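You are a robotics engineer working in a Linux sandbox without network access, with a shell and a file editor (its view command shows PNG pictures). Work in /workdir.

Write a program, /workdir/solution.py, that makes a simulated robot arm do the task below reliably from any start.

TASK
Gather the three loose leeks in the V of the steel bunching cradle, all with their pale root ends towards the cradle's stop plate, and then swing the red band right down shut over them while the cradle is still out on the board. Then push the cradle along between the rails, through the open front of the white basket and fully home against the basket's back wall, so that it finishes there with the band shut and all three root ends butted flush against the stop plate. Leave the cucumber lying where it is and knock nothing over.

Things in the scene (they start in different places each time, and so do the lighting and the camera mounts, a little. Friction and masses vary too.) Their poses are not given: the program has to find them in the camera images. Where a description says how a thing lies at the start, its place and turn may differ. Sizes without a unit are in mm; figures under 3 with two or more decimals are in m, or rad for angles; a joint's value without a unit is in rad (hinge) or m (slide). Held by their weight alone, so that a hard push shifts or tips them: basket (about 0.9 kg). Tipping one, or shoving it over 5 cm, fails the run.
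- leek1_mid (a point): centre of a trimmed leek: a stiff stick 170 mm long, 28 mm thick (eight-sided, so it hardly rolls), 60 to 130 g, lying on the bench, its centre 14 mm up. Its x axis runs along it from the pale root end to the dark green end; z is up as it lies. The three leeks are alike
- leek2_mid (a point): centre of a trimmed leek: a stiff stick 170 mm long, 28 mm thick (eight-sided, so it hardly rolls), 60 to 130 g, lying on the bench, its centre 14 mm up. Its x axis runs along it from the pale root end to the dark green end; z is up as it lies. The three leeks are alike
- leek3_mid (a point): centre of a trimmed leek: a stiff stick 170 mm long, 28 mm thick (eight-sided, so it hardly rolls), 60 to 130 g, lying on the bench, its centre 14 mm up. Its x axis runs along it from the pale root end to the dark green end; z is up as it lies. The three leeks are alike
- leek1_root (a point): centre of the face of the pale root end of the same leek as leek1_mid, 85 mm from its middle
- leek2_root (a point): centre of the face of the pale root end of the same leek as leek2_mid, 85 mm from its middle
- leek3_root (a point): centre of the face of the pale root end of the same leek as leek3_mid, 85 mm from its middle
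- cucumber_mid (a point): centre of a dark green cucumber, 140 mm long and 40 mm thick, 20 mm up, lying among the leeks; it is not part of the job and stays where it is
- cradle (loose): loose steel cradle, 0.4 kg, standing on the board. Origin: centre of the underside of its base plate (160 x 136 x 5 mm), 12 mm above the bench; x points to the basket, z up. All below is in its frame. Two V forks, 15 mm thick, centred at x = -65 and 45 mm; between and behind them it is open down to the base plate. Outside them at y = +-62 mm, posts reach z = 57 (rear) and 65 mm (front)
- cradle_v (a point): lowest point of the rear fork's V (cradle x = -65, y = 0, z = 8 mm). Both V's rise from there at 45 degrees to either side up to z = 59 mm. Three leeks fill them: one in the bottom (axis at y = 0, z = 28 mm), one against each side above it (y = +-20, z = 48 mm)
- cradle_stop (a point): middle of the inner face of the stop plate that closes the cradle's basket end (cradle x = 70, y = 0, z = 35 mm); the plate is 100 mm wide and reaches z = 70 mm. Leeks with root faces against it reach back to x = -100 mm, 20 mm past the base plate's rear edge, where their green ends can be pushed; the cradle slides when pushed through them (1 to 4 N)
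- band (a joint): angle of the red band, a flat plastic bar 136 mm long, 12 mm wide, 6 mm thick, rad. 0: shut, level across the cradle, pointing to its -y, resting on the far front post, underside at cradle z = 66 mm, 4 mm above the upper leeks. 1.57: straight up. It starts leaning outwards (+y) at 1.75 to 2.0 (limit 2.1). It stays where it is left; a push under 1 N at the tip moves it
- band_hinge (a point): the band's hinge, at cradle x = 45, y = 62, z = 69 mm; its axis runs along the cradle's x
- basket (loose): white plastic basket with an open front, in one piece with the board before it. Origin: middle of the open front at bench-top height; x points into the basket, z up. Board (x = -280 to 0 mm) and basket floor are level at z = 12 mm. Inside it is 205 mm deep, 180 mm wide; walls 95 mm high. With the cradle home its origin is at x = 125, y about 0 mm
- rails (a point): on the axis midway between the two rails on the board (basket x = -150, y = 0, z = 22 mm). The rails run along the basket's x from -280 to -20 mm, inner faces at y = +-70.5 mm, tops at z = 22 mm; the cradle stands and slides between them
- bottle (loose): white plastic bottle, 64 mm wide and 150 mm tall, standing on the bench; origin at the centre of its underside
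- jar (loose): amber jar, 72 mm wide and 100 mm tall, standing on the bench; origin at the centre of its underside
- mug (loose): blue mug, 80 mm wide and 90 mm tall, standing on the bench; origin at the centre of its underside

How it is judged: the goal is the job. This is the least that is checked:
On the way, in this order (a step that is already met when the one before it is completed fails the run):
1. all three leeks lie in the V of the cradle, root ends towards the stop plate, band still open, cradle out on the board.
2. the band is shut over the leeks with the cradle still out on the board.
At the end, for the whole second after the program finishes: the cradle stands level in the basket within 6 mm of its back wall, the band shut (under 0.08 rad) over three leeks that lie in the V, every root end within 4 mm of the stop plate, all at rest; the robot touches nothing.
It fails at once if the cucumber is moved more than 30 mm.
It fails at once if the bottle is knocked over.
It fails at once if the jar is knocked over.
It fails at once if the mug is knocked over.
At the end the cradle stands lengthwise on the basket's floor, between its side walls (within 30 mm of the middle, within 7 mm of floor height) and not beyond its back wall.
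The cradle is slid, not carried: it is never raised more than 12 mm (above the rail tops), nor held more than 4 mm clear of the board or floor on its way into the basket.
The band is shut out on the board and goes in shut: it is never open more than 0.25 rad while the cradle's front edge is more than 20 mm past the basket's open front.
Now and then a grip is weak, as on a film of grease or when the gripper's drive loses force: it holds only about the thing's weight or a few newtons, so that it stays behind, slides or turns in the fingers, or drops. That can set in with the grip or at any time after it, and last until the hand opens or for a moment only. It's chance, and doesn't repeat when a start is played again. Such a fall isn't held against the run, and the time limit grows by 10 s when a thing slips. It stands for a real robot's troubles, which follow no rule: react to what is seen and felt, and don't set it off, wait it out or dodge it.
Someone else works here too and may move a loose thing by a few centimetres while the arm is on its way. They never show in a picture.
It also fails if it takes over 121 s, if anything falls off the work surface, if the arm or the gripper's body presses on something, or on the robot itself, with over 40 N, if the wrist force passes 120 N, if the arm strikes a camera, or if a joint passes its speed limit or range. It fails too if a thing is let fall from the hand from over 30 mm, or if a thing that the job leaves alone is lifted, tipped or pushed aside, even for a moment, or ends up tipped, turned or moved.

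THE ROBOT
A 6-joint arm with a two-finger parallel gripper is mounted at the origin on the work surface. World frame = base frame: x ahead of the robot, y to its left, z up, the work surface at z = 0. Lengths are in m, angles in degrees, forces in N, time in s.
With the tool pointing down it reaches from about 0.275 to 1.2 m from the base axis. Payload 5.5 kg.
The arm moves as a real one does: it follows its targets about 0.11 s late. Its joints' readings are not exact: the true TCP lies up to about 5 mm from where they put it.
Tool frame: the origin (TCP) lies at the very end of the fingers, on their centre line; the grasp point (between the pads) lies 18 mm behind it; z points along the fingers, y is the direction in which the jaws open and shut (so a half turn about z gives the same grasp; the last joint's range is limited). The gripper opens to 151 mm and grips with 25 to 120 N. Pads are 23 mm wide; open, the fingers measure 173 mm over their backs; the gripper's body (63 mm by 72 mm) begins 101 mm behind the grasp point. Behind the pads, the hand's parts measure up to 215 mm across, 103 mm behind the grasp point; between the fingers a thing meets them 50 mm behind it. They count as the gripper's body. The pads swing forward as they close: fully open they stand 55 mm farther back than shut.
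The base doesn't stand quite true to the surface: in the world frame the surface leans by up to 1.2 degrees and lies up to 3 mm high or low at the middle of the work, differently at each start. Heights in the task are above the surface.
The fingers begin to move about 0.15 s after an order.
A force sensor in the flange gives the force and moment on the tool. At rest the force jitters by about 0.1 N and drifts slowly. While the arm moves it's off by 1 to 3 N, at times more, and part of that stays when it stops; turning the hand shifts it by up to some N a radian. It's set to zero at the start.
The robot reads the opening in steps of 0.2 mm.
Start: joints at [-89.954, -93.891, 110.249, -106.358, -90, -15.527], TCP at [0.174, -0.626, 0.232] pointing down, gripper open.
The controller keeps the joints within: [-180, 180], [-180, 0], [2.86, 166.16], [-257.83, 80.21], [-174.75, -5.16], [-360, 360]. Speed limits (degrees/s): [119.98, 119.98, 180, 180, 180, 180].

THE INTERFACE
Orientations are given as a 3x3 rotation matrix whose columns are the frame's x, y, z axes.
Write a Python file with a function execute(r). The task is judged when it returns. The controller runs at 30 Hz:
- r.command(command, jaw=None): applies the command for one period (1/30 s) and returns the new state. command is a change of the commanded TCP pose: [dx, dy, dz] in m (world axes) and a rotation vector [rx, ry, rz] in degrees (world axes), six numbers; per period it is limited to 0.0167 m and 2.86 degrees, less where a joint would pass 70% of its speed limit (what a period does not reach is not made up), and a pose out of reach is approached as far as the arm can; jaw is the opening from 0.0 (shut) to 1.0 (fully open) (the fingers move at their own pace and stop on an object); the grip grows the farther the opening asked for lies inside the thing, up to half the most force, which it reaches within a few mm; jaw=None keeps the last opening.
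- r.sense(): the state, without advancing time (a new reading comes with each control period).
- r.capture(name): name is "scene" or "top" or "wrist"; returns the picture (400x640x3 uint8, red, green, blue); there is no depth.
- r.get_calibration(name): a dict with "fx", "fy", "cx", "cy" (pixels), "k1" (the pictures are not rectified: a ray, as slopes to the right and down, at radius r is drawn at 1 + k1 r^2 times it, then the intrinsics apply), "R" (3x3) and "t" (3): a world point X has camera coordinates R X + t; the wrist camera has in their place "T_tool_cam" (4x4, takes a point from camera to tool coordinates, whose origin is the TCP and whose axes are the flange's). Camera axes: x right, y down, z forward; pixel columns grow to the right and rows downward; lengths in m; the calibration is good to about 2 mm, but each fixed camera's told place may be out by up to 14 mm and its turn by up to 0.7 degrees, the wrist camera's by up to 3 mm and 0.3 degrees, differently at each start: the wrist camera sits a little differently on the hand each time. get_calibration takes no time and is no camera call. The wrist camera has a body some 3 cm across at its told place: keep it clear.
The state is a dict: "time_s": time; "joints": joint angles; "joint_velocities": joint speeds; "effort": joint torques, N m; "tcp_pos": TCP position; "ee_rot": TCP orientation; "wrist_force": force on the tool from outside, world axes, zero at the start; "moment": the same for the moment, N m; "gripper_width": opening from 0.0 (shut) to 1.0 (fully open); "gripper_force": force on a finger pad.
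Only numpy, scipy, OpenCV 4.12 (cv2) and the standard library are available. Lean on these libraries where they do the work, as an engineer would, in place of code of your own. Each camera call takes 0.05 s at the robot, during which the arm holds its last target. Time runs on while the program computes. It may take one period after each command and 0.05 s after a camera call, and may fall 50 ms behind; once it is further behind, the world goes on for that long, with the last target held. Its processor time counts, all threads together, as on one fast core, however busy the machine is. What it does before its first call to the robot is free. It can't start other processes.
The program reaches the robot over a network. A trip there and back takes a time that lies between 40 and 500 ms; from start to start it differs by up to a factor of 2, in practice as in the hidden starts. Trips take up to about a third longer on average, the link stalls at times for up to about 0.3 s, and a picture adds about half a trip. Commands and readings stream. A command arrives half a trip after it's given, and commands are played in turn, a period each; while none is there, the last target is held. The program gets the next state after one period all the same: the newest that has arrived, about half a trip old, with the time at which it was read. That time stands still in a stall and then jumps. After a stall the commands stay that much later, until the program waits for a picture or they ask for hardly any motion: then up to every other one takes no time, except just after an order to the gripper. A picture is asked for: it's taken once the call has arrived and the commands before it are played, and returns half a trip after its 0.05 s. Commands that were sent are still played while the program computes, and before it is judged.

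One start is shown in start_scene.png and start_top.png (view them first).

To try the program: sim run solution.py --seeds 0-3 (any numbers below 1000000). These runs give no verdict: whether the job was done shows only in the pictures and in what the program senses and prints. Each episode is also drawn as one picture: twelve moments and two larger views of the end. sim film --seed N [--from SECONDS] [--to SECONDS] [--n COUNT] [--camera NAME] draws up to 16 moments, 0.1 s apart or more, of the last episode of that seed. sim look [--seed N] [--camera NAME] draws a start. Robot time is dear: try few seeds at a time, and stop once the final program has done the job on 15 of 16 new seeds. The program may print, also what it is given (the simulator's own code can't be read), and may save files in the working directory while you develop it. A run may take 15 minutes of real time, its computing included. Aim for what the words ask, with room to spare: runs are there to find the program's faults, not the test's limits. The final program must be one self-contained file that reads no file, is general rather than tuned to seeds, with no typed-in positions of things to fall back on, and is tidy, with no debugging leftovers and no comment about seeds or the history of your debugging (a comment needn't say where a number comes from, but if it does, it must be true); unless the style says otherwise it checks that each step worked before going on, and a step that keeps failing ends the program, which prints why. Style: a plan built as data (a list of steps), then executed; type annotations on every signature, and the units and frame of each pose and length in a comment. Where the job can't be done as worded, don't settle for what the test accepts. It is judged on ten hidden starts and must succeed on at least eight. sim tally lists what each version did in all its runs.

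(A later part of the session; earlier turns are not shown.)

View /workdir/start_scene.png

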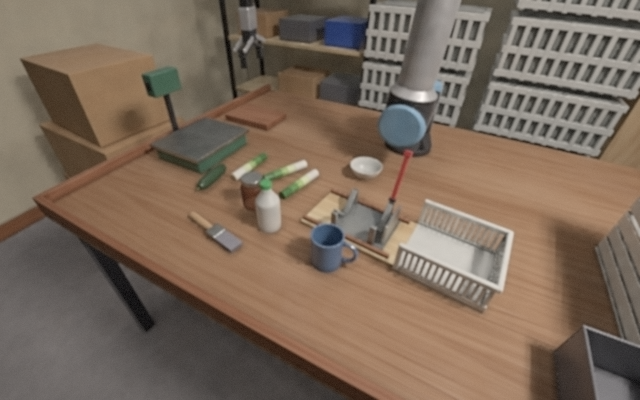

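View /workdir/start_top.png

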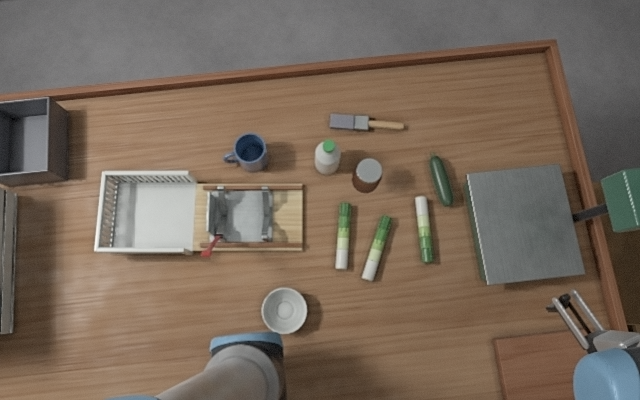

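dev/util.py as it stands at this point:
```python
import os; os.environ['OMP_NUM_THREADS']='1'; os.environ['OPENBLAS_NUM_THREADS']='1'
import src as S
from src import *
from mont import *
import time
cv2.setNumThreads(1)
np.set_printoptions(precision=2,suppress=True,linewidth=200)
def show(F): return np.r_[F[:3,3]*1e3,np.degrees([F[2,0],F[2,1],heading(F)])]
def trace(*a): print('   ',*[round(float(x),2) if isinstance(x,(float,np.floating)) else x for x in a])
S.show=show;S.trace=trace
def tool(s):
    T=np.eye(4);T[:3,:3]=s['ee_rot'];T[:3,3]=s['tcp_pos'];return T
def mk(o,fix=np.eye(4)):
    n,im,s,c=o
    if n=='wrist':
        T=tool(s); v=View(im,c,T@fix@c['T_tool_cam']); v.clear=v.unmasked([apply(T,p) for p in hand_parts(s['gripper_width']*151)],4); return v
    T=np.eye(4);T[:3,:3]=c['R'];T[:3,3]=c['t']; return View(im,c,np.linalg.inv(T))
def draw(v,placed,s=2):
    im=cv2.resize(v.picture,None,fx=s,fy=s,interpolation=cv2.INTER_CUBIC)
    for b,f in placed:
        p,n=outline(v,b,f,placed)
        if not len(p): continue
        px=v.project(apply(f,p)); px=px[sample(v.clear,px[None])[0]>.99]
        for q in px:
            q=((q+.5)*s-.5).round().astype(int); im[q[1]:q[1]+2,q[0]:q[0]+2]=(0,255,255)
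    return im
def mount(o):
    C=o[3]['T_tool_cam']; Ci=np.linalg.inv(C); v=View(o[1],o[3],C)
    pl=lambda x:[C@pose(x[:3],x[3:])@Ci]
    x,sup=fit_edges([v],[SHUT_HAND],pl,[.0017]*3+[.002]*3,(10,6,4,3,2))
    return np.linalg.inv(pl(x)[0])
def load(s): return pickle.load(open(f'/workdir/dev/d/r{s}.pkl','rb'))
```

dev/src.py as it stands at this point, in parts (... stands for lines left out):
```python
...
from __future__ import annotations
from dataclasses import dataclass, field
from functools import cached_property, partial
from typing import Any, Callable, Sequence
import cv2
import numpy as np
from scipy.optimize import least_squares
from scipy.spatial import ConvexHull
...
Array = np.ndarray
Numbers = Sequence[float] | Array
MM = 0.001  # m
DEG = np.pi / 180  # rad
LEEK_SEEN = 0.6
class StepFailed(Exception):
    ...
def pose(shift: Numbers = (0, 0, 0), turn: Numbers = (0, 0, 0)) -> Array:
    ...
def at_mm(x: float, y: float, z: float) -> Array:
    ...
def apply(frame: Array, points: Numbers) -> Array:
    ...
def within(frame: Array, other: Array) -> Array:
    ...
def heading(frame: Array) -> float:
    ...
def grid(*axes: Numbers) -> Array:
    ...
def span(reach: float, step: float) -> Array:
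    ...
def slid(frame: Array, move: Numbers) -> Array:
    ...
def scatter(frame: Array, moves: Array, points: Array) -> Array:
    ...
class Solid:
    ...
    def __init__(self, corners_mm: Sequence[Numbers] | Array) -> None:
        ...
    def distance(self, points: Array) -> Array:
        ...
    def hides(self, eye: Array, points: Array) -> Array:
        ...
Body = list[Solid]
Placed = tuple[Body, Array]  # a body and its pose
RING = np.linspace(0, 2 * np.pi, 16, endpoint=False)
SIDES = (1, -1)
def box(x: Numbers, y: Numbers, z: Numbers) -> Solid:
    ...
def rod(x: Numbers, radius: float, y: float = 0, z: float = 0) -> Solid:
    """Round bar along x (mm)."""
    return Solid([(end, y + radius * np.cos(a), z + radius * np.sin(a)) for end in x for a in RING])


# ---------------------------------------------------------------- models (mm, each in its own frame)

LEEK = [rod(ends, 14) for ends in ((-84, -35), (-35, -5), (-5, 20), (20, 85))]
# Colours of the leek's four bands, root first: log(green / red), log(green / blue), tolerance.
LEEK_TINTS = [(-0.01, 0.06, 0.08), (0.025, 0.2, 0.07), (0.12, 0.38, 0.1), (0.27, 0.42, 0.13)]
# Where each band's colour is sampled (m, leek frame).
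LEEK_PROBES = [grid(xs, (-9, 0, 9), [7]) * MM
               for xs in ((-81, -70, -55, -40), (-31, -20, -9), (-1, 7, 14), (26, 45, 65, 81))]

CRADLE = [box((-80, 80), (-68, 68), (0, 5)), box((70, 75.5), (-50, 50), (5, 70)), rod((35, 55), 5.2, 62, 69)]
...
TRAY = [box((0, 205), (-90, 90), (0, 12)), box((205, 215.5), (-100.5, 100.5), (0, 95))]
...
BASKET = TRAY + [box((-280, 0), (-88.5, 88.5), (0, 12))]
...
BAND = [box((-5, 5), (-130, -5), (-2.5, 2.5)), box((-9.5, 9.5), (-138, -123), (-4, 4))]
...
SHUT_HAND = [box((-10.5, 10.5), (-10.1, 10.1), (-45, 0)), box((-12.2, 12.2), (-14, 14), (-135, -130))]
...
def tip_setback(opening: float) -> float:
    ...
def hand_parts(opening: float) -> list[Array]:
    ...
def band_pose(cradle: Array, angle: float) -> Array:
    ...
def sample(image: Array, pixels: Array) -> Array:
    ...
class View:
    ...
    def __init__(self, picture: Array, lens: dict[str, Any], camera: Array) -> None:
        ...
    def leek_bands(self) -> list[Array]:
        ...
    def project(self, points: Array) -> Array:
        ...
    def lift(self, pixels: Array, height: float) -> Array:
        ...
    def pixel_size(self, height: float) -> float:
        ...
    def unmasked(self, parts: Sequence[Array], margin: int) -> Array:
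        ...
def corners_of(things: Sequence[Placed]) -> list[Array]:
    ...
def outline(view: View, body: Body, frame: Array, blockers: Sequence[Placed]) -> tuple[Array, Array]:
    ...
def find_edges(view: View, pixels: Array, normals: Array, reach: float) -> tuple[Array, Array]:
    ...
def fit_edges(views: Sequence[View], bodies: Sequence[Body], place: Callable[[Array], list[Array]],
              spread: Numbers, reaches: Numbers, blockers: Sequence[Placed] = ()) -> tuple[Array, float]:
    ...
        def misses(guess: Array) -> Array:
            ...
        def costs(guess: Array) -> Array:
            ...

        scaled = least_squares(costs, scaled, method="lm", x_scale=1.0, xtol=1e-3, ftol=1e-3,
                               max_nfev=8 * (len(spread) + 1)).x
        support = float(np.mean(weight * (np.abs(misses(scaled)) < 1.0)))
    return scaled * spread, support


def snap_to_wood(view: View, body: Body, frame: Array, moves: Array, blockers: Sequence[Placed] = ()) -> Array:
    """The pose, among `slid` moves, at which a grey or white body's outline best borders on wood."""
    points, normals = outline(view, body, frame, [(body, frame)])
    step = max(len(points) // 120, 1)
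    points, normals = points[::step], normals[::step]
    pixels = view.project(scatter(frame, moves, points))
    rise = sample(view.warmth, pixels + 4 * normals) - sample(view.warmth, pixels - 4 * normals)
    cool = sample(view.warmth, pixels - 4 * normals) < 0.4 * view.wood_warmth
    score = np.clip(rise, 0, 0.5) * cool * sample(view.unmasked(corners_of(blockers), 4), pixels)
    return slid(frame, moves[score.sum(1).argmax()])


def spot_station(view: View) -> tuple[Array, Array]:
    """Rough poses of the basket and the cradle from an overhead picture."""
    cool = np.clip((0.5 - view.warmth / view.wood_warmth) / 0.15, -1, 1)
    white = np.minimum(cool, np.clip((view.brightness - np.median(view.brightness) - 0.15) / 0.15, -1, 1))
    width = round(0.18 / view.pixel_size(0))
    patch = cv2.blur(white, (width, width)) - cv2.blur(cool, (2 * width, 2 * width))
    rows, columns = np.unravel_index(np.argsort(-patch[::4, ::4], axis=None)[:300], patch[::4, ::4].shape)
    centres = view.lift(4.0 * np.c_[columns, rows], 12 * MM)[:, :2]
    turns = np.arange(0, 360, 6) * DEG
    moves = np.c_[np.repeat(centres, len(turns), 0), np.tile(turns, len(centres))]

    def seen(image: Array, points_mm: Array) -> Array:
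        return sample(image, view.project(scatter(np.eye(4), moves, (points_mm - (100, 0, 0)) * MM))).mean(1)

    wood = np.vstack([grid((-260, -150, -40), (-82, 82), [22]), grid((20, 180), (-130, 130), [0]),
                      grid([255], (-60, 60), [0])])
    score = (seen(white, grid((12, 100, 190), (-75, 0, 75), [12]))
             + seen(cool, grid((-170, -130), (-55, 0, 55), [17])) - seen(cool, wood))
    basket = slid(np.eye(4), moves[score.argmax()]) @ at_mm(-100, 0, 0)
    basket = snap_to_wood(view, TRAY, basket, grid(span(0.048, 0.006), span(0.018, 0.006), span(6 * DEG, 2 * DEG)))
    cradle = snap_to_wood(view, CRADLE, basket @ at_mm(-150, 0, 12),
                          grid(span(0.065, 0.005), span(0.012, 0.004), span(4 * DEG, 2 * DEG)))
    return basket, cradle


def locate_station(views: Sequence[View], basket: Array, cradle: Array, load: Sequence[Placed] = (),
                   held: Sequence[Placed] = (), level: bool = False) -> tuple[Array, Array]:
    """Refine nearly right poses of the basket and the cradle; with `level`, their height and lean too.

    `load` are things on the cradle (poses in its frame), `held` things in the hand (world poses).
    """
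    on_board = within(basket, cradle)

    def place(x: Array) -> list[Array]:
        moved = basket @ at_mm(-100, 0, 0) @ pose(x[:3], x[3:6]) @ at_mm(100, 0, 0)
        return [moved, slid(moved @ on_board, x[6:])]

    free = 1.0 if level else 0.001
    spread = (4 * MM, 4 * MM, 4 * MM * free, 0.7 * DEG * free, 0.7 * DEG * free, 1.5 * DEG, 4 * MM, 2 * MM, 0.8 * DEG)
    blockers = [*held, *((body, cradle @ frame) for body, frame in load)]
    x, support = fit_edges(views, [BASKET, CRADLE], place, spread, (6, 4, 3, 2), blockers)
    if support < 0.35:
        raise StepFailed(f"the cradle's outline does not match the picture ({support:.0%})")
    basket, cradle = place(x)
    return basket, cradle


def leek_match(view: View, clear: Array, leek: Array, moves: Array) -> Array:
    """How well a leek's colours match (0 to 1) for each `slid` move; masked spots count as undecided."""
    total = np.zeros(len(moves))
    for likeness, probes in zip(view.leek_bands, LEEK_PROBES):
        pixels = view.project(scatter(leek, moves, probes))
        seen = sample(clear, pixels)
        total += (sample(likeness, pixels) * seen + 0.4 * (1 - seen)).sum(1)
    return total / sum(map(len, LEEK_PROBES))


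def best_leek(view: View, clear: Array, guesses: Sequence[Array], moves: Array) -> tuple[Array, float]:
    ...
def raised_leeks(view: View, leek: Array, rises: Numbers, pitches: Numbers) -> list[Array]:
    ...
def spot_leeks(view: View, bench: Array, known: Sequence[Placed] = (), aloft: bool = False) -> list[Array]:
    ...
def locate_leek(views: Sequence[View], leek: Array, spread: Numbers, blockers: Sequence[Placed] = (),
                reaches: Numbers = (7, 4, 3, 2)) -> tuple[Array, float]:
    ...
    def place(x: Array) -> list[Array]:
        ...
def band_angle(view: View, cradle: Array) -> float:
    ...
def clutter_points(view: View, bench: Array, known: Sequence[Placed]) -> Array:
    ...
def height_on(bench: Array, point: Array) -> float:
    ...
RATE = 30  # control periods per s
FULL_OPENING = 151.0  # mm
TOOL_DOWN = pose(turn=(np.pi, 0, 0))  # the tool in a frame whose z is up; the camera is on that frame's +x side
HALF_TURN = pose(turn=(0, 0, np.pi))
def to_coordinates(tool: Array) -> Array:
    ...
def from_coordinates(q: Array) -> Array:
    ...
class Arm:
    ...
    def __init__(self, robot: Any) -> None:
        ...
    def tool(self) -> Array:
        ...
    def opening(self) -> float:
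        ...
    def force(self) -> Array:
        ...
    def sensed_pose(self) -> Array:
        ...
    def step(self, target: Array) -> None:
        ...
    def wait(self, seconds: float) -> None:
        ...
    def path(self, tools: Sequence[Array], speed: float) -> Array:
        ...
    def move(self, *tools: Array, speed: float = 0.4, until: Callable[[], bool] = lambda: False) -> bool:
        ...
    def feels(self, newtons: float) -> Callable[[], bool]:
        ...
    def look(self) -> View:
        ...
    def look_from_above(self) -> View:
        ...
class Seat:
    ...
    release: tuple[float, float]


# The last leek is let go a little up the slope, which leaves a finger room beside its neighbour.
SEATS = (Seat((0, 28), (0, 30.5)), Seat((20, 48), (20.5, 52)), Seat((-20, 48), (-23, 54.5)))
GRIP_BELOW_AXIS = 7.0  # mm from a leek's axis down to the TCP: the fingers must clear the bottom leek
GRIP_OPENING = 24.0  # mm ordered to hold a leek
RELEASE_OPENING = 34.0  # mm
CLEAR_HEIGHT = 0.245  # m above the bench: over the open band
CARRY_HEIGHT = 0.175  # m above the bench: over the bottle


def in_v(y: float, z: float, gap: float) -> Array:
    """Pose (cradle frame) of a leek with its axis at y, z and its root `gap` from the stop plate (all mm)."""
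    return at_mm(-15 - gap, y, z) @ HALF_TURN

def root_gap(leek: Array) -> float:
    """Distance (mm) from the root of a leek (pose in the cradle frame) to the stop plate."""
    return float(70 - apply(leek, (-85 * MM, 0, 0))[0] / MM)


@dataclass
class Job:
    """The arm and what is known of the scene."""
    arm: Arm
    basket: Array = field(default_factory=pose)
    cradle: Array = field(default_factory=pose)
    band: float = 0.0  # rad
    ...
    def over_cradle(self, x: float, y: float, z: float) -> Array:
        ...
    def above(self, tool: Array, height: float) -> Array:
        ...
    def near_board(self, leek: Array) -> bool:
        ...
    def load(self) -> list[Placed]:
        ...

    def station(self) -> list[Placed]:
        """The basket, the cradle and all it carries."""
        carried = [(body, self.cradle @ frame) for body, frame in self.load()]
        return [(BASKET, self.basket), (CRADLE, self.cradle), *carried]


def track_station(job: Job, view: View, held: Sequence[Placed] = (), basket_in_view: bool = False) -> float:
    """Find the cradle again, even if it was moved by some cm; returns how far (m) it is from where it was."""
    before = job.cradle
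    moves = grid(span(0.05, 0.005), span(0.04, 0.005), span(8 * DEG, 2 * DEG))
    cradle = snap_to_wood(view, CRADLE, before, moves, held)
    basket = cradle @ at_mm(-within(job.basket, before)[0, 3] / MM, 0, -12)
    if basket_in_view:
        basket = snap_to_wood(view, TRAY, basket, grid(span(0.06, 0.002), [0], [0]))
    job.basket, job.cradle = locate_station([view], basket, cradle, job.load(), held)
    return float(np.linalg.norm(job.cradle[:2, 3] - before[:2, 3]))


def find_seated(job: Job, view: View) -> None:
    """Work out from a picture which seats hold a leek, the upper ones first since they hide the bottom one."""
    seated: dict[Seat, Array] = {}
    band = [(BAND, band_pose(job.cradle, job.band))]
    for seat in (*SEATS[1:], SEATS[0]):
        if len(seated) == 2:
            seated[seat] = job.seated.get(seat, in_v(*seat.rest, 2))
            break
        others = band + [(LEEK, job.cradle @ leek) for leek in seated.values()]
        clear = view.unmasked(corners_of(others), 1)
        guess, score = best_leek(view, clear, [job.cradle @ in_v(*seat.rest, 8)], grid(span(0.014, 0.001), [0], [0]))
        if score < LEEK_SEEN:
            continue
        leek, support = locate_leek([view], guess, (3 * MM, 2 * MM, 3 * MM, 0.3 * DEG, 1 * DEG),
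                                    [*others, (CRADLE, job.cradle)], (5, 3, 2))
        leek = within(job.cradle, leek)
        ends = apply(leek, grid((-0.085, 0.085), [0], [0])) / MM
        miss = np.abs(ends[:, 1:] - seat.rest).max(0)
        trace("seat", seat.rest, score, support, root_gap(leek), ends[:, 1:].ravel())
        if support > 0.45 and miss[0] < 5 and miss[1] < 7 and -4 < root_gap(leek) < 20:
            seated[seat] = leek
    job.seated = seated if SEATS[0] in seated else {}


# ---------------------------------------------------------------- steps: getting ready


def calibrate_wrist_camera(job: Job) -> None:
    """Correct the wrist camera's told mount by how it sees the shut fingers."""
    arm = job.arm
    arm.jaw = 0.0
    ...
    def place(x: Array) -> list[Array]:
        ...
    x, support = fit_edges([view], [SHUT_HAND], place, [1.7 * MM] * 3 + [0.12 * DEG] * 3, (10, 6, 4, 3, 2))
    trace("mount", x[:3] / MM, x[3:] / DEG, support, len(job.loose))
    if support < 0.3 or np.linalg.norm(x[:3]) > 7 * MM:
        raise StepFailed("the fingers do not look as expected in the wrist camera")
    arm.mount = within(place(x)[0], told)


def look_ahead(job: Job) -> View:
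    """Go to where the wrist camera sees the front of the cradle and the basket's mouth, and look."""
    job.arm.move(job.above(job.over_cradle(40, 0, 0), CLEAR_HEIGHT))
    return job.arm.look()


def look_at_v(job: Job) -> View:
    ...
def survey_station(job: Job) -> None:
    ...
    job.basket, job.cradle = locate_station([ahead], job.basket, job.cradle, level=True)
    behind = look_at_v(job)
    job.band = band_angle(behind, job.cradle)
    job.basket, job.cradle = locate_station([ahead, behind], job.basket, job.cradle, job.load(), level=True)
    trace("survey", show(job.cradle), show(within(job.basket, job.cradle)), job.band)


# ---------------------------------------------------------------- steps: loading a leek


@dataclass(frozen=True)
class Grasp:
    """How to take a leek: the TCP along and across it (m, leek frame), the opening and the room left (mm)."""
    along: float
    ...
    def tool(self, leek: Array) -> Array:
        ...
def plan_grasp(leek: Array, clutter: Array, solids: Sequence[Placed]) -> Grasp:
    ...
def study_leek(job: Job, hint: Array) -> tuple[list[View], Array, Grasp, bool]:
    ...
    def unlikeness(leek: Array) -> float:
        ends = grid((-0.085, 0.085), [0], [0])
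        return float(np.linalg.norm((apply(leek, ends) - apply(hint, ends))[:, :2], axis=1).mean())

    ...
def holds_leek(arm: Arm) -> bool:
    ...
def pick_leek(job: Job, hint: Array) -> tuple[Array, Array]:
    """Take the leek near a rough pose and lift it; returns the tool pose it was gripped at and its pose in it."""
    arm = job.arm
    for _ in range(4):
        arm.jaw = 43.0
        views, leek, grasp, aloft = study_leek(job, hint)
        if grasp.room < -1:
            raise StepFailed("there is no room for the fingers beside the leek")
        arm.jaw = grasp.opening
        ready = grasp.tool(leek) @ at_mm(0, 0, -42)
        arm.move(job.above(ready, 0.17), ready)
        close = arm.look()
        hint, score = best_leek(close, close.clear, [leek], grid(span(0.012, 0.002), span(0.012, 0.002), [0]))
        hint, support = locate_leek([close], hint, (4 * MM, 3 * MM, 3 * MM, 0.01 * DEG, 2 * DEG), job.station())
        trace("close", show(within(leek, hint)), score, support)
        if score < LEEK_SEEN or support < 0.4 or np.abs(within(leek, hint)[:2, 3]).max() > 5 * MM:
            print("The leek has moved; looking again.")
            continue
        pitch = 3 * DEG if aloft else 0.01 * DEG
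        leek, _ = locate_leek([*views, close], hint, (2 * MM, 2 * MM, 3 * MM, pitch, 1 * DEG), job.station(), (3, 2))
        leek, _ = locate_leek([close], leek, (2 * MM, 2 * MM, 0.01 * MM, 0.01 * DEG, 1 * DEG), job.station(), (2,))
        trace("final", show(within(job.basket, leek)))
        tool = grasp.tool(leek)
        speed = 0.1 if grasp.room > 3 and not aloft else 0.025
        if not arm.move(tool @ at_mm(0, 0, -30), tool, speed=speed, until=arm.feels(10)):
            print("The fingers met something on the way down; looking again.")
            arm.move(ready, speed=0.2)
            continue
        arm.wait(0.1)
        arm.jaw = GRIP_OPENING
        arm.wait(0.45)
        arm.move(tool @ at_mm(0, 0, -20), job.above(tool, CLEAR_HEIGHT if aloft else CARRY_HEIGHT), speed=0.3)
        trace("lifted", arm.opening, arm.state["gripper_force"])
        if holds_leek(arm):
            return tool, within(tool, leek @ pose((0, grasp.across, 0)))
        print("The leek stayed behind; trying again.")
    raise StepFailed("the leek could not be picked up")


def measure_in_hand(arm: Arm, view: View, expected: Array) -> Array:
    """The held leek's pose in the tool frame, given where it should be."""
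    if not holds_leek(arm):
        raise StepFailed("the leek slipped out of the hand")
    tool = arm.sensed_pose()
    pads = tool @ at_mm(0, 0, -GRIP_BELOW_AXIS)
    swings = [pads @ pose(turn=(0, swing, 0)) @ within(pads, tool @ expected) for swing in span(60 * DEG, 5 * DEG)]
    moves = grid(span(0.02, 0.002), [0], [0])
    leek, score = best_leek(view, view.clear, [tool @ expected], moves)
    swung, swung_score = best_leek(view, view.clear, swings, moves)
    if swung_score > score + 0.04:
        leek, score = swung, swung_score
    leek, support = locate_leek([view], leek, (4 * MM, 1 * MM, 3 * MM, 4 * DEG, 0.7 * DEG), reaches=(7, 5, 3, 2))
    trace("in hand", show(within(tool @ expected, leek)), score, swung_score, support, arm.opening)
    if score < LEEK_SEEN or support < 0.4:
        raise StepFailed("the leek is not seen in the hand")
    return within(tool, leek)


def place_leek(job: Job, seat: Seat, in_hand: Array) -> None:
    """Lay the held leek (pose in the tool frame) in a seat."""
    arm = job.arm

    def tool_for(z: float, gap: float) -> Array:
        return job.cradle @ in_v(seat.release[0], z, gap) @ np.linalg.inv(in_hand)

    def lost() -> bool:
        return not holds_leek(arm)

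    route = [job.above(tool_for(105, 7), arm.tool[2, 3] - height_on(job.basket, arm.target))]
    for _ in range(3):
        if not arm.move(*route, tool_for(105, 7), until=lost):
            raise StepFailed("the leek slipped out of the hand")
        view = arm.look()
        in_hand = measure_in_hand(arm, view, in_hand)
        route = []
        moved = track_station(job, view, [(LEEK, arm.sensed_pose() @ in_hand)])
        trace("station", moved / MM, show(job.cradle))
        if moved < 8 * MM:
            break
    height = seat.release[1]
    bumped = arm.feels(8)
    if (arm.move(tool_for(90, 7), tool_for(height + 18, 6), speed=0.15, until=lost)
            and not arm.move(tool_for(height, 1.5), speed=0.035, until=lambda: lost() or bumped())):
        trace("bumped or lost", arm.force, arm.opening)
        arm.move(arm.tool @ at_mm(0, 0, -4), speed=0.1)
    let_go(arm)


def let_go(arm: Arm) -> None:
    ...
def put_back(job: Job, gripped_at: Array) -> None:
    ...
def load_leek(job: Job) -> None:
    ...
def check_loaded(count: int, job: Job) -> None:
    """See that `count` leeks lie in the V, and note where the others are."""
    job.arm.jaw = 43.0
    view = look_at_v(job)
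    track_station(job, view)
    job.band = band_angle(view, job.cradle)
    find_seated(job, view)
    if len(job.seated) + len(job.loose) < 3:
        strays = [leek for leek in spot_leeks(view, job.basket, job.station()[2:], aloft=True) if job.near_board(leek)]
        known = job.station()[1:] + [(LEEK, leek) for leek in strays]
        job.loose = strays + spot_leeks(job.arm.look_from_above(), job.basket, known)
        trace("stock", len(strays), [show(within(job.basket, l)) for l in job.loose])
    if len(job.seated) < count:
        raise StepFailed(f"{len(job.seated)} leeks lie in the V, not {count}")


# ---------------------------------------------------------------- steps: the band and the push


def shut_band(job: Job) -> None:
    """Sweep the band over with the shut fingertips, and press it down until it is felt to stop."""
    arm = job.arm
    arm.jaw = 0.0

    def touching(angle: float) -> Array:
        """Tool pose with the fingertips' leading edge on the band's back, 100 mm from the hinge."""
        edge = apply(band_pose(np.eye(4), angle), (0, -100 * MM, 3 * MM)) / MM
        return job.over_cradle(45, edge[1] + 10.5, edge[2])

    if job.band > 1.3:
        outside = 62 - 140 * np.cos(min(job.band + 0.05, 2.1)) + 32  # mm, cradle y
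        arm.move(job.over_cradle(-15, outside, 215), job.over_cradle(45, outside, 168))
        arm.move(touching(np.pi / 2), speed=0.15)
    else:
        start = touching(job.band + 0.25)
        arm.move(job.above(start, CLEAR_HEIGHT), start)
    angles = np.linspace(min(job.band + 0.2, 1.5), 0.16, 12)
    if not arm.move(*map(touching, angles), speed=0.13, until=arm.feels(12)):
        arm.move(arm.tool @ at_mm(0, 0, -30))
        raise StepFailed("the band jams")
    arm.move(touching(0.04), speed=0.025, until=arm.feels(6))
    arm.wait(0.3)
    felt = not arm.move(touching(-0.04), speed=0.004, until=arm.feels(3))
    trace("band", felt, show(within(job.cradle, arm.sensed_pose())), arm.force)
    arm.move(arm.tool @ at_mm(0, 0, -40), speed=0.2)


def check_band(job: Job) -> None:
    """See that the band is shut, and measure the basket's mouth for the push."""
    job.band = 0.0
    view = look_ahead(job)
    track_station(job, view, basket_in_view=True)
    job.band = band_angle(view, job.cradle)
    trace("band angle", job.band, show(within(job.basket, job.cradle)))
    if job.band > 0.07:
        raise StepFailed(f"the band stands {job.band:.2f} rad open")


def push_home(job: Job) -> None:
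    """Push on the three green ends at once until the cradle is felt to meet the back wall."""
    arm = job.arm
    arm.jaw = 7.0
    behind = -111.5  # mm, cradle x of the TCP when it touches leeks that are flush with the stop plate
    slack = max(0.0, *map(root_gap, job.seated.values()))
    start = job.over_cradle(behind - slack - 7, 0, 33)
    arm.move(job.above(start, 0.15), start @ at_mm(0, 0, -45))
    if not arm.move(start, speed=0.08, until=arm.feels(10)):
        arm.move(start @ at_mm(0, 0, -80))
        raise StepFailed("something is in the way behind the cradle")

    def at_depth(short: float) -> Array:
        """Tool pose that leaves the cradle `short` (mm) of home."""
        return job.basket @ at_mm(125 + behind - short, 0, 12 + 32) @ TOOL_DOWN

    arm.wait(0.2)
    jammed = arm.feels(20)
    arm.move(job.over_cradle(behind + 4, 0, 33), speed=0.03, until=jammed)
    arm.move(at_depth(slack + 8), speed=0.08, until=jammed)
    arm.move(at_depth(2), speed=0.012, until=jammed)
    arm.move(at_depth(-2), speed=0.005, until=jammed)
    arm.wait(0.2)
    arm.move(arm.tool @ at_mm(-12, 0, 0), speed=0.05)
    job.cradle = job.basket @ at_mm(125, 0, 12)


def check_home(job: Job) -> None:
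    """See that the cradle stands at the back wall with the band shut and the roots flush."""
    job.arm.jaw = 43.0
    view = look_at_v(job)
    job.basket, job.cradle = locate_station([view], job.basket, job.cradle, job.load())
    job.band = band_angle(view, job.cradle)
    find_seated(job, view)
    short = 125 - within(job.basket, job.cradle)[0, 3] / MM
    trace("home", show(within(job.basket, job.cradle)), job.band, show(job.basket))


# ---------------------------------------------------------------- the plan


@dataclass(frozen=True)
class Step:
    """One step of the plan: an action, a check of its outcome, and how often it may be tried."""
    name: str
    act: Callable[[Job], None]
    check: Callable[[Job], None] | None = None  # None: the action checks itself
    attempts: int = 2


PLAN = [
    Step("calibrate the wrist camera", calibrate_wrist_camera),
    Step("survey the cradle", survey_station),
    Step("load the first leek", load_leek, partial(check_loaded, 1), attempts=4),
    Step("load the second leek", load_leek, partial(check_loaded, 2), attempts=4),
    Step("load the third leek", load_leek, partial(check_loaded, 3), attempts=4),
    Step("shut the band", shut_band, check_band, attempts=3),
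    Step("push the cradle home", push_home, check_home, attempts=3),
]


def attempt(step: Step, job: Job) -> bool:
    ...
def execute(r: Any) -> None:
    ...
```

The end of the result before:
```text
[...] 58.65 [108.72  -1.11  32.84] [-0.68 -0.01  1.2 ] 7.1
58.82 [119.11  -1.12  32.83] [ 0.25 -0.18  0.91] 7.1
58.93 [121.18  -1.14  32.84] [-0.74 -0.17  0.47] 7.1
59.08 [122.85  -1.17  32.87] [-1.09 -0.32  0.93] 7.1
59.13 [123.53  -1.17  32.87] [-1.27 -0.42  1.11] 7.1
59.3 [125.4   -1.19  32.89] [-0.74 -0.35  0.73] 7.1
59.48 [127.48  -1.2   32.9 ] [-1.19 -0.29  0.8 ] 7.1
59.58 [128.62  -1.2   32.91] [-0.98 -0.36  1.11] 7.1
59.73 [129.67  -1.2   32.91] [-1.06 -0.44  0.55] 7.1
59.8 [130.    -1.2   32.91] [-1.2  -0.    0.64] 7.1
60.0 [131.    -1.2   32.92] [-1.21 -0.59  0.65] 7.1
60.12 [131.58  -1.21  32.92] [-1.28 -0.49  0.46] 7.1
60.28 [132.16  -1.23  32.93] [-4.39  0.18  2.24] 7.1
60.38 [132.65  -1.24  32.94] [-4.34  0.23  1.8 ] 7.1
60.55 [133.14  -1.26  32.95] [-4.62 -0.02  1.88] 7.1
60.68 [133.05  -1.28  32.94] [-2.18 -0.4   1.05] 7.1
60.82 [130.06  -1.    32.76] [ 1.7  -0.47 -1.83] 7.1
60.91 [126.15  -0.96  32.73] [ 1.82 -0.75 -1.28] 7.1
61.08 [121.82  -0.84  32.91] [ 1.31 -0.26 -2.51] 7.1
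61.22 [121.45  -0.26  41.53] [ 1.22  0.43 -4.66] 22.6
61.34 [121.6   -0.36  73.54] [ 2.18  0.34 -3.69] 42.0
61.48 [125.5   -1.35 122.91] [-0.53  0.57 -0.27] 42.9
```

```bash
cd /workdir/dev; python3 -c "
from util import *
caps,log=load(1); print([(i,c[0],round(c[2]['time_s'],1)) for i,c in enumerate(caps)])
mont([caps[i][1] for i in (2,3,4,5,6,7,14,15,17,19)])"
```

View /workdir/m.png

```text
[(0, 'top', 0.4), (1, 'wrist', 1.9), (2, 'wrist', 5.2), (3, 'wrist', 6.9), (4, 'wrist', 9.1), (5, 'wrist', 10.7), (6, 'wrist', 14.8), (7, 'wrist', 18.4), (8, 'wrist', 20.5), (9, 'wrist', 22.0), (10, 'wrist', 26.1), (11, 'wrist', 29.6), (12, 'wrist', 32.3), (13, 'wrist', 34.0), (14, 'wrist', 38.5), (15, 'wrist', 42.1), (16, 'wrist', 45.8), (17, 'wrist', 52.8), (18, 'wrist', 58.5), (19, 'wrist', 68.2)]
```

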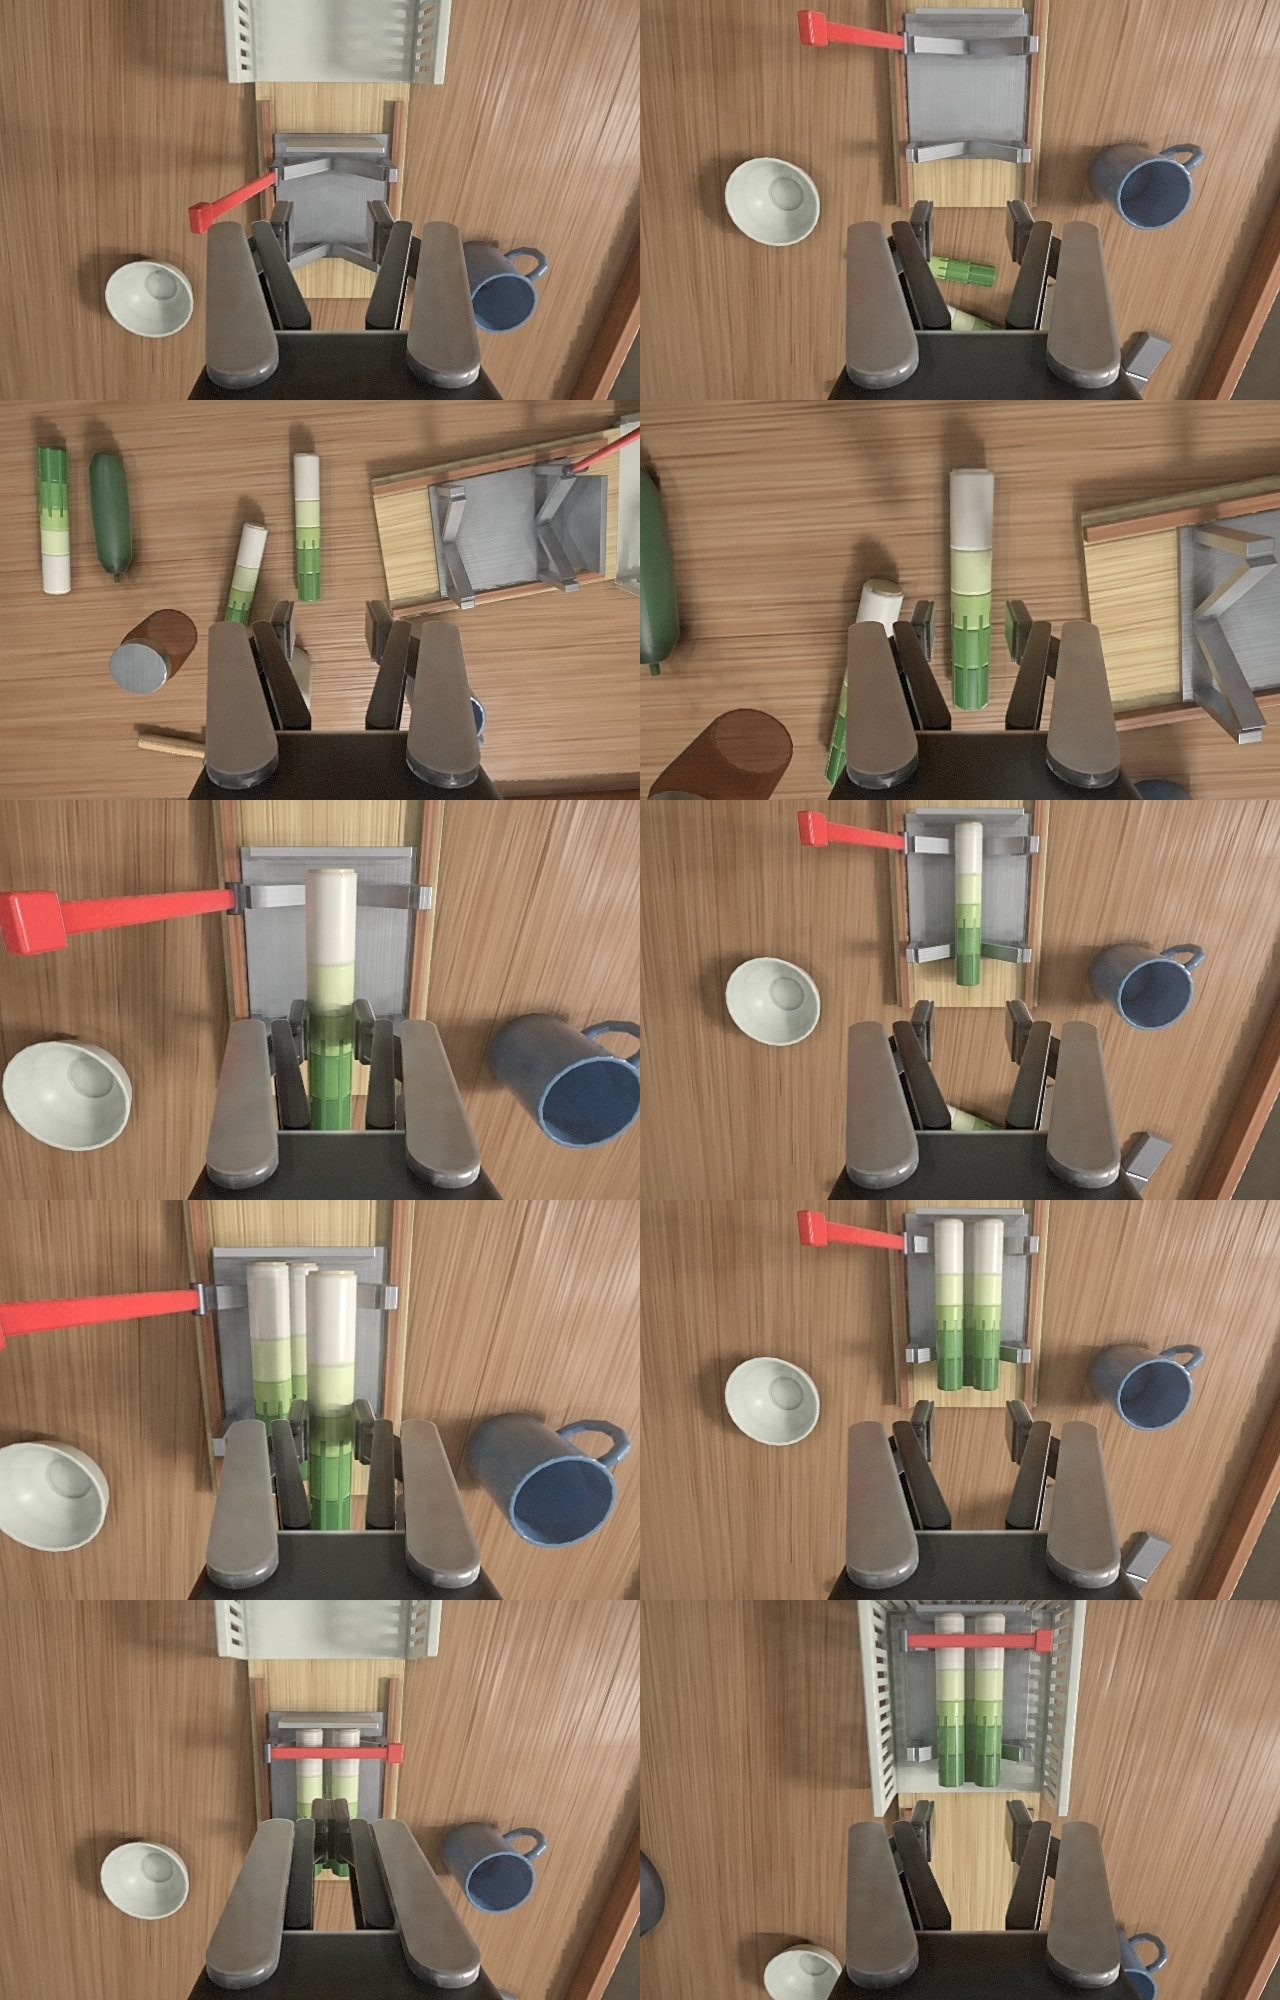

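```bash
cd /workdir/dev; python3 - <<'E'
s=open('src.py').read()
def rep(a,b):
    global s
    assert s.count(a)==1,(s.count(a),a); s=s.replace(a,b)
def between(a,b,new):
    global s
    i=s.index(a); j=s.index(b,i); s=s[:i]+new+s[j:]
between("def snap_to_wood","def spot_station",'''def snap_to_wood(view: View, body: Body, frame: Array, moves: Array, blockers: Sequence[Placed] = (),
                 probe: float = 4.0) -> Array:
    """The pose, among `slid` moves, at which a grey or white body's outline best borders on wood.

    The picture is probed `probe` pixels inside and outside the outline.
    """
    points, normals = outline(view, body, frame, [(body, frame)])
    step = max(len(points) // 150, 1)
    points, normals = points[::step], normals[::step]
    pixels = view.project(scatter(frame, moves, points))
    inside, outside = (sample(view.warmth, pixels + side * probe * normals) for side in (-1, 1))
    border = np.clip(outside - inside, 0, 0.5) * (inside < 0.4 * view.wood_warmth) * (outside > 0.4 * view.wood_warmth)
    score = border * sample(view.unmasked(corners_of(blockers), 4), pixels)
    return slid(frame, moves[score.sum(1).argmax()])


''')
rep("held: Sequence[Placed] = (), level: bool = False) -> tuple[Array, Array]:","held: Sequence[Placed] = (), level: bool = False) -> tuple[Array, Array, float]:")
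rep("""    `load` are things on the cradle (poses in its frame), `held` things in the hand (world poses).
""","""    `load` are things on the cradle (poses in its frame), `held` things in the hand (world poses).
    Returns both poses and their edge support.
""")
between("    x, support = fit_edges(views, [BASKET, CRADLE]","def leek_match",'''    x, support = fit_edges(views, [BASKET, CRADLE], place, spread, (6, 4, 3, 2) if level else (4, 3, 2), blockers)
    return *place(x), support


''')
rep("""    band: float = 0.0  # rad
""","""    band: float = 0.0  # rad
    basket_measured: bool = False  # since the cradle last turned up somewhere else
""")
between("def track_station","def find_seated",'''def track_station(job: Job, view: View, held: Sequence[Placed] = (), basket_in_view: bool = False) -> bool:
    """Measure the cradle again, even if it was moved by some cm; returns whether it was."""
    before = job.cradle
    cradle = snap_to_wood(view, CRADLE, before, grid(span(0.05, 0.005), span(0.04, 0.005), span(8 * DEG, 2 * DEG)), held)
    cradle = snap_to_wood(view, CRADLE, cradle, grid(span(0.008, 0.001), span(0.005, 0.001), span(2 * DEG, DEG)),
                          held, probe=2.0)
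    basket = cradle @ at_mm(-within(job.basket, before)[0, 3] / MM, 0, -12)
    if basket_in_view:
        basket = snap_to_wood(view, TRAY, basket, grid(span(0.06, 0.001), [0], [0]), probe=2.0)
    fits = [locate_station([view], *guess, job.load(), held) for guess in ((job.basket, before), (basket, cradle))]
    basket, cradle, support = max(fits, key=lambda fit: fit[2])
    trace("track", show(within(before, cradle)), show(within(basket, cradle))[:2], fits[0][2], fits[1][2])
    if support < 0.4:
        raise StepFailed(f"the cradle's outline does not match the picture ({support:.0%})")
    moved = bool(np.linalg.norm(cradle[:2, 3] - before[:2, 3]) > 6 * MM)
    job.basket, job.cradle = basket, cradle
    job.basket_measured = basket_in_view or (job.basket_measured and not moved)
    return moved


''')
between("def find_seated","# ---------------------------------------------------------------- steps: getting ready",'''def find_seated(job: Job, view: View) -> None:
    """Work out from a picture which seats hold a leek, the upper ones first since they hide the bottom one."""
    seated: dict[Seat, Array] = {}
    for seat in (*SEATS[1:], SEATS[0]):
        others = [(BAND, band_pose(job.cradle, job.band)), *((LEEK, job.cradle @ leek) for leek in seated.values())]
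        covered = len(seated) == 2  # the bottom leek must then be there, and shows only through a slit
        clear = view.unmasked(corners_of(others), 1)
        guess, score = best_leek(view, clear, [job.cradle @ in_v(*seat.rest, 8)], grid(span(0.014, 0.001), [0], [0]))
        if score < LEEK_SEEN and not covered:
            continue
        spread = np.array([3 * MM, 2 * MM, 3 * MM, 0.3 * DEG, DEG]) * ([1, 0.01, 0.01, 0.01, 0.01] if covered else 1)
        leek, support = locate_leek([view], guess, spread, [*others, (CRADLE, job.cradle)], (5, 3, 2))
        leek = within(job.cradle, leek)
        across, up = np.abs(apply(leek, LEEK_ENDS)[:, 1:] / MM - seat.rest).max(0)  # mm
        trace("seat", seat.rest, score, support, root_gap(leek), across, up)
        if covered or (support > 0.45 and across < 5 and up < 7 and -4 < root_gap(leek) < 20):
            seated[seat] = leek
    job.seated = seated if SEATS[0] in seated else {}


''')
rep("# Colours of the leek's","LEEK_ENDS = grid((-85, 85), [0], [0]) * MM  # m: root, green end\n# Colours of the leek's")
rep("apply(leek, (-85 * MM, 0, 0))[0] / MM","apply(leek, LEEK_ENDS)[0, 0] / MM")
rep("""        ends = grid((-0.085, 0.085), [0], [0])
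        return float(np.linalg.norm((apply(leek, ends) - apply(hint, ends))[:, :2], axis=1).mean())""","""        return float(np.linalg.norm((apply(leek, LEEK_ENDS) - apply(hint, LEEK_ENDS))[:, :2], axis=1).mean())""")
between("def look_ahead","# ---------------------------------------------------------------- steps: loading",'''def look_from(job: Job, tool: Array) -> View:
    """Rise, go to a viewpoint above a tool pose, and look with the fingers apart."""
    arm = job.arm
    arm.jaw = LOOK_OPENING
    arm.move(job.above(arm.tool, max(arm.tool[2, 3], 0.16)), job.above(tool, CLEAR_HEIGHT))
    return arm.look()


def look_at_mouth(job: Job) -> View:
    """Measure the basket and the cradle from where the basket's mouth is in view."""
    view = look_from(job, job.basket @ at_mm(-110, 0, 0) @ TOOL_DOWN)
    track_station(job, view, basket_in_view=True)
    return view


def look_at_v(job: Job) -> View:
    """Look from where the whole length of the V is in view."""
    return look_from(job, job.over_cradle(-52, 0, 0))


def survey_station(job: Job) -> None:
    """Measure the basket and the cradle, height and lean included, from two viewpoints."""
    for _ in range(3):
        views = [look_at_mouth(job)]
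        job.basket, job.cradle, _ = locate_station(views, job.basket, job.cradle, level=True)
        views.append(look_from(job, job.over_cradle(-70, 0, 0)))
        if not track_station(job, views[1]):
            job.band = band_angle(views[1], job.cradle)
            job.basket, job.cradle, _ = locate_station(views, job.basket, job.cradle, job.load(), level=True)
            trace("survey", show(job.cradle), show(within(job.basket, job.cradle)), job.band)
            return
    raise StepFailed("the cradle does not stay in one place")


''')
rep("    band: float = 0.0  # rad","    band: float = 1.9  # rad")
rep("RELEASE_OPENING = 34.0  # mm\n","RELEASE_OPENING = 34.0  # mm\nLOOK_OPENING = 43.0  # mm\n")
rep("        arm.jaw = 43.0\n        views","        arm.jaw = LOOK_OPENING\n        views")
between("    pads = tool @ at_mm","    if score < LEEK_SEEN or support < 0.4:\n        raise StepFailed(\"the leek is not seen",'''    pads = tool @ at_mm(0, 0, -GRIP_BELOW_AXIS)
    swings = [pads @ pose(turn=(0, side * swing, 0)) @ within(pads, tool @ expected)
              for side in SIDES for swing in np.arange(12, 61, 6) * DEG]
    moves = grid(span(0.02, 0.002), [0], [0])
    straight, score = best_leek(view, view.clear, [tool @ expected], moves)
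    swung, swung_score = best_leek(view, view.clear, swings, moves)
    spread = np.array([4 * MM, 1 * MM, 3 * MM, 5 * DEG, 0.7 * DEG])
    leek, support = locate_leek([view], swung if swung_score > score + 0.06 else straight, spread, (), (7, 5, 3, 2))
    swing = abs(np.arcsin(within(tool, leek)[2, 0]))
    trace("in hand", show(within(tool @ expected, leek)), score, swung_score, support, arm.opening)
    if swing > 15 * DEG:
        raise StepFailed("the leek has turned in the fingers")
    if swing < 3.5 * DEG:  # less than one picture can tell
        leek, support = locate_leek([view], straight, spread * (1, 1, 1, 0.001, 1), (), (7, 5, 3, 2))
''')
rep("""    if score < LEEK_SEEN or support < 0.4:
        raise StepFailed("the leek is not seen""","""    if max(score, swung_score) < LEEK_SEEN or support < 0.4:
        raise StepFailed("the leek is not seen""")
between("        moved = track_station(job, view, [(LEEK, arm.sensed","    height = seat.release",'''        if not track_station(job, view, [(LEEK, arm.sensed_pose() @ in_hand)]):
            break
''')
rep("""    job.arm.jaw = 43.0
    view = look_at_v(job)
    track_station(job, view)
    job.band = band_angle(view, job.cradle)
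    find_seated(job, view)
""","""    view = look_at_v(job)
    track_station(job, view)
    if not job.basket_measured:
        look_at_mouth(job)
        view = look_at_v(job)
        track_station(job, view)
    job.band = band_angle(view, job.cradle)
    find_seated(job, view)
""")
between("def shut_band","# ---------------------------------------------------------------- the plan",'''def shut_band(job: Job) -> None:
    """Sweep the band over with the shut fingertips, and press it down until it is felt to stop."""
    arm = job.arm
    arm.jaw = 0.0

    def touching(angle: float) -> Array:
        """Tool pose with the fingertips' leading edge on the band's back, 120 mm from the hinge.

        Further down the band, its tip would catch under the fingers' brackets.
        """
        edge = apply(band_pose(np.eye(4), angle), (0, -120 * MM, 3 * MM)) / MM  # cradle frame
        return job.over_cradle(45, edge[1] + 10.5, edge[2])

    start = touching(min(job.band + 0.1, 2.1)) @ at_mm(0, -20, 0)
    arm.move(job.above(start, CLEAR_HEIGHT), start, speed=0.3)
    arm.wait(0.3)
    arc = [touching(angle) for angle in np.linspace(min(job.band + 0.1, 2.1), 0.14, 16)]
    if not arm.move(*arc, speed=0.12, until=arm.feels(12)):
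        arm.move(arm.tool @ at_mm(0, -10, -30))
        raise StepFailed("the band jams")
    if arm.move(touching(0.03), speed=0.012, until=arm.feels(5)):
        arm.wait(0.3)
        felt = not arm.move(touching(-0.03), speed=0.003, until=arm.feels(2))
        trace("band", felt, show(within(job.cradle, arm.sensed_pose())), arm.force)
    arm.move(arm.tool @ at_mm(0, 0, -30), speed=0.15)


def check_band(job: Job) -> None:
    """See that the band is shut, and measure the basket's mouth for the push."""
    job.band = 0.0
    view = look_at_mouth(job)
    job.band = band_angle(view, job.cradle)
    trace("band angle", job.band, show(within(job.basket, job.cradle)))
    if job.band > BAND_SHUT:
        raise StepFailed(f"the band stands {job.band:.2f} rad open")


def push_home(job: Job) -> None:
    """Push on the three green ends at once until the cradle is felt to meet the back wall."""
    arm = job.arm
    behind = -111.5  # mm, cradle x of the TCP when it touches leeks that are flush with the stop plate
    height = 33.0  # mm, cradle z of the TCP: on the bottom leek's end, yet above a cucumber beside the board
    slack = max([0.0, *map(root_gap, job.seated.values())])  # mm
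    if within(job.basket, job.cradle)[0, 3] < -0.08:
        arm.jaw = PUSH_OPENING
        hover = job.over_cradle(behind - slack - 8, 0, height + 50)
        arm.move(job.above(hover, 0.17), hover)
        if track_station(job, arm.look()):
            look_at_mouth(job)
            raise StepFailed("the cradle has been moved")
    arm.jaw = PUSH_OPENING
    start = job.over_cradle(behind - slack - 8, 0, height)
    arm.move(start @ at_mm(0, 0, -50))
    if not arm.move(start, speed=0.06, until=arm.feels(10)):
        arm.move(start @ at_mm(0, 0, -80))
        raise StepFailed("something is in the way behind the cradle")

    def short_of_home(distance: float) -> Array:
        """Tool pose that leaves the cradle `distance` (mm) from home; it sinks a little so as never to lift."""
        return job.basket @ at_mm(125 + behind - distance, 0, 12 + height - 1) @ TOOL_DOWN

    def to_go() -> float:
        """How far (mm) the sensed tool pose leaves the cradle from home."""
        return float(-within(short_of_home(0), arm.sensed_pose())[0, 3] / MM)

    arm.wait(0.2)
    jammed = arm.feels(15)
    if (arm.move(job.over_cradle(behind + 3, 0, height), speed=0.025, until=jammed)
            and arm.move(short_of_home(min(slack + 10, to_go())), speed=0.07, until=jammed)
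            and arm.move(short_of_home(min(4, to_go())), speed=0.012, until=jammed)):
        at_wall = arm.feels(2)
        arm.move(short_of_home(-5), speed=0.004, until=lambda: jammed() or (at_wall() and to_go() < 0))
    trace("pushed", to_go(), arm.force)
    job.cradle = job.basket @ at_mm(125 - max(to_go(), 0), 0, 12)
    overshoot = pose(job.basket[:3, 0] * max(-to_go(), 0) * MM)
    job.basket, job.cradle = overshoot @ job.basket, overshoot @ job.cradle
    arm.move(arm.tool @ at_mm(-12, 0, 0), speed=0.05)


def check_home(job: Job) -> None:
    """See that the cradle stands at the back wall with the band shut and the roots flush."""
    view = look_at_v(job)
    job.basket, job.cradle, support = locate_station([view], job.basket, job.cradle, job.load())
    job.band = band_angle(view, job.cradle)
    find_seated(job, view)
    short = 125 - within(job.basket, job.cradle)[0, 3] / MM
    gaps = [root_gap(leek) for leek in job.seated.values()]
    trace("home", show(within(job.basket, job.cradle)), job.band, support, show(job.basket))
    report = (f"the cradle is {short:.1f} mm from the back wall, the band at {job.band:.2f} rad, "
              f"the roots {', '.join(f'{gap:.1f}' for gap in gaps)} mm from the stop plate")
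    if short > 3 or job.band > BAND_SHUT or len(gaps) < 3 or max(gaps) > 2.5:
        raise StepFailed(report)
    print(f"As seen, {report}.")


''')
rep("LOOK_OPENING = 43.0  # mm\n","LOOK_OPENING = 43.0  # mm\nPUSH_OPENING = 7.0  # mm: each finger then meets the bottom leek and an upper one\nBAND_SHUT = 0.07  # rad\n")
open('src.py','w').write(s)
E
cat > t7.py <<'E'
from util import *
import sys
rng=np.random.default_rng(0); S.trace=lambda *a:None
for s,Cx,off,band in ((1,[518.7,64.6,14.3,-.5,.68,97.6],-138,1.88),(0,[494.2,52.4,16.9,.32,.16,81.8],-118.6,1.89)):
    caps,log=load(s); fix=mount(caps[1])
    C=pose(np.array(Cx[:3])*MM,(0,0,Cx[5]*DEG))@pose(turn=(Cx[4]*DEG,-Cx[3]*DEG,0))
    for k,n,b,bv in ((2,0,band,1),(3,0,band,0),(6,0,band,0),(7,0,band,0),(10,1,band,0),(11,1,band,0),(14,2,band,0),(15,2,band,0),(17,3,0,1)):
        v=mk(caps[k],fix); held=[(LEEK,tool(caps[k][2])@at_mm(1,0,-7)@pose(turn=(0,np.pi,0)))] if k in(6,10,14) else []
        res=[];t=time.time()
        for i in range(8):
            d=rng.uniform(-1,1,3)*[.035,.03,.08]*(i>0)
            j=Job(None); j.cradle=slid(C,d); j.basket=j.cradle@at_mm(-off+(rng.uniform(-30,30) if i%2 else 0),0,-12); j.band=b; j.seated={x:in_v(*x.rest,2) for x in SEATS[:n]}
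            try: track_station(j,v,held,bv); res.append(np.r_[show(within(C,j.cradle))[[0,1,5]],within(j.basket,j.cradle)[0,3]*1e3*bv])
            except StepFailed as e: print(e)
        res=np.array(res); print(s,k,np.median(res,0),np.abs(res-np.median(res,0)).max(0),round((time.time()-t)/8,2))
E
python3 t7.py
```

```text
1 2 [  -0.15   -0.13   -0.05 -137.73] [0.01 0.06 0.01 0.02] 0.87
1 3 [-0.67  0.41 -0.13  0.  ] [0.02 0.03 0.02 0.  ] 0.92
1 6 [ 0.34 -0.09  0.02  0.  ] [0.02 0.01 0.01 0.  ] 1.05
1 7 [-0.46  0.77 -0.17  0.  ] [0.01 0.01 0.02 0.  ] 1.01
1 10 [ 0.38  0.11 -0.03  0.  ] [0.02 0.01 0.01 0.  ] 0.92
1 11 [-0.42  0.71 -0.24  0.  ] [0.02 0.02 0.04 0.  ] 1.1
1 14 [ 0.26 -0.19  0.12  0.  ] [0.03 0.01 0.02 0.  ] 1.06
1 15 [-0.59  1.15 -0.11  0.  ] [0.02 0.03 0.02 0.  ] 1.06
1 17 [  -0.19   -0.23   -0.24 -137.85] [5.03 0.11 0.06 5.05] 0.99
0 2 [  -0.22   -0.29   -0.07 -118.35] [0.01 0.02 0.01 0.03] 0.88
0 3 [-1.07  0.77 -0.08  0.  ] [0.02 0.02 0.02 0.  ] 0.74
0 6 [-0.    0.17  0.01  0.  ] [0.02 0.01 0.01 0.  ] 0.79
0 7 [-0.67  0.78 -0.15  0.  ] [0.03 0.03 0.02 0.  ] 0.71
0 10 [ 0.1  -0.18  0.03  0.  ] [0.01 0.   0.   0.  ] 0.65
0 11 [-0.75  1.09 -0.06  0.  ] [0.02 0.02 0.02 0.  ] 0.76
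0 14 [ 0.22 -0.12  0.06  0.  ] [0.02 0.01 0.02 0.  ] 0.76
0 15 [-0.65  1.09 -0.03  0.  ] [0.02 0.05 0.03 0.  ] 0.8
0 17 [  -0.25   -0.     -0.18 -118.72] [4.56 0.07 0.08 4.57] 0.93
```

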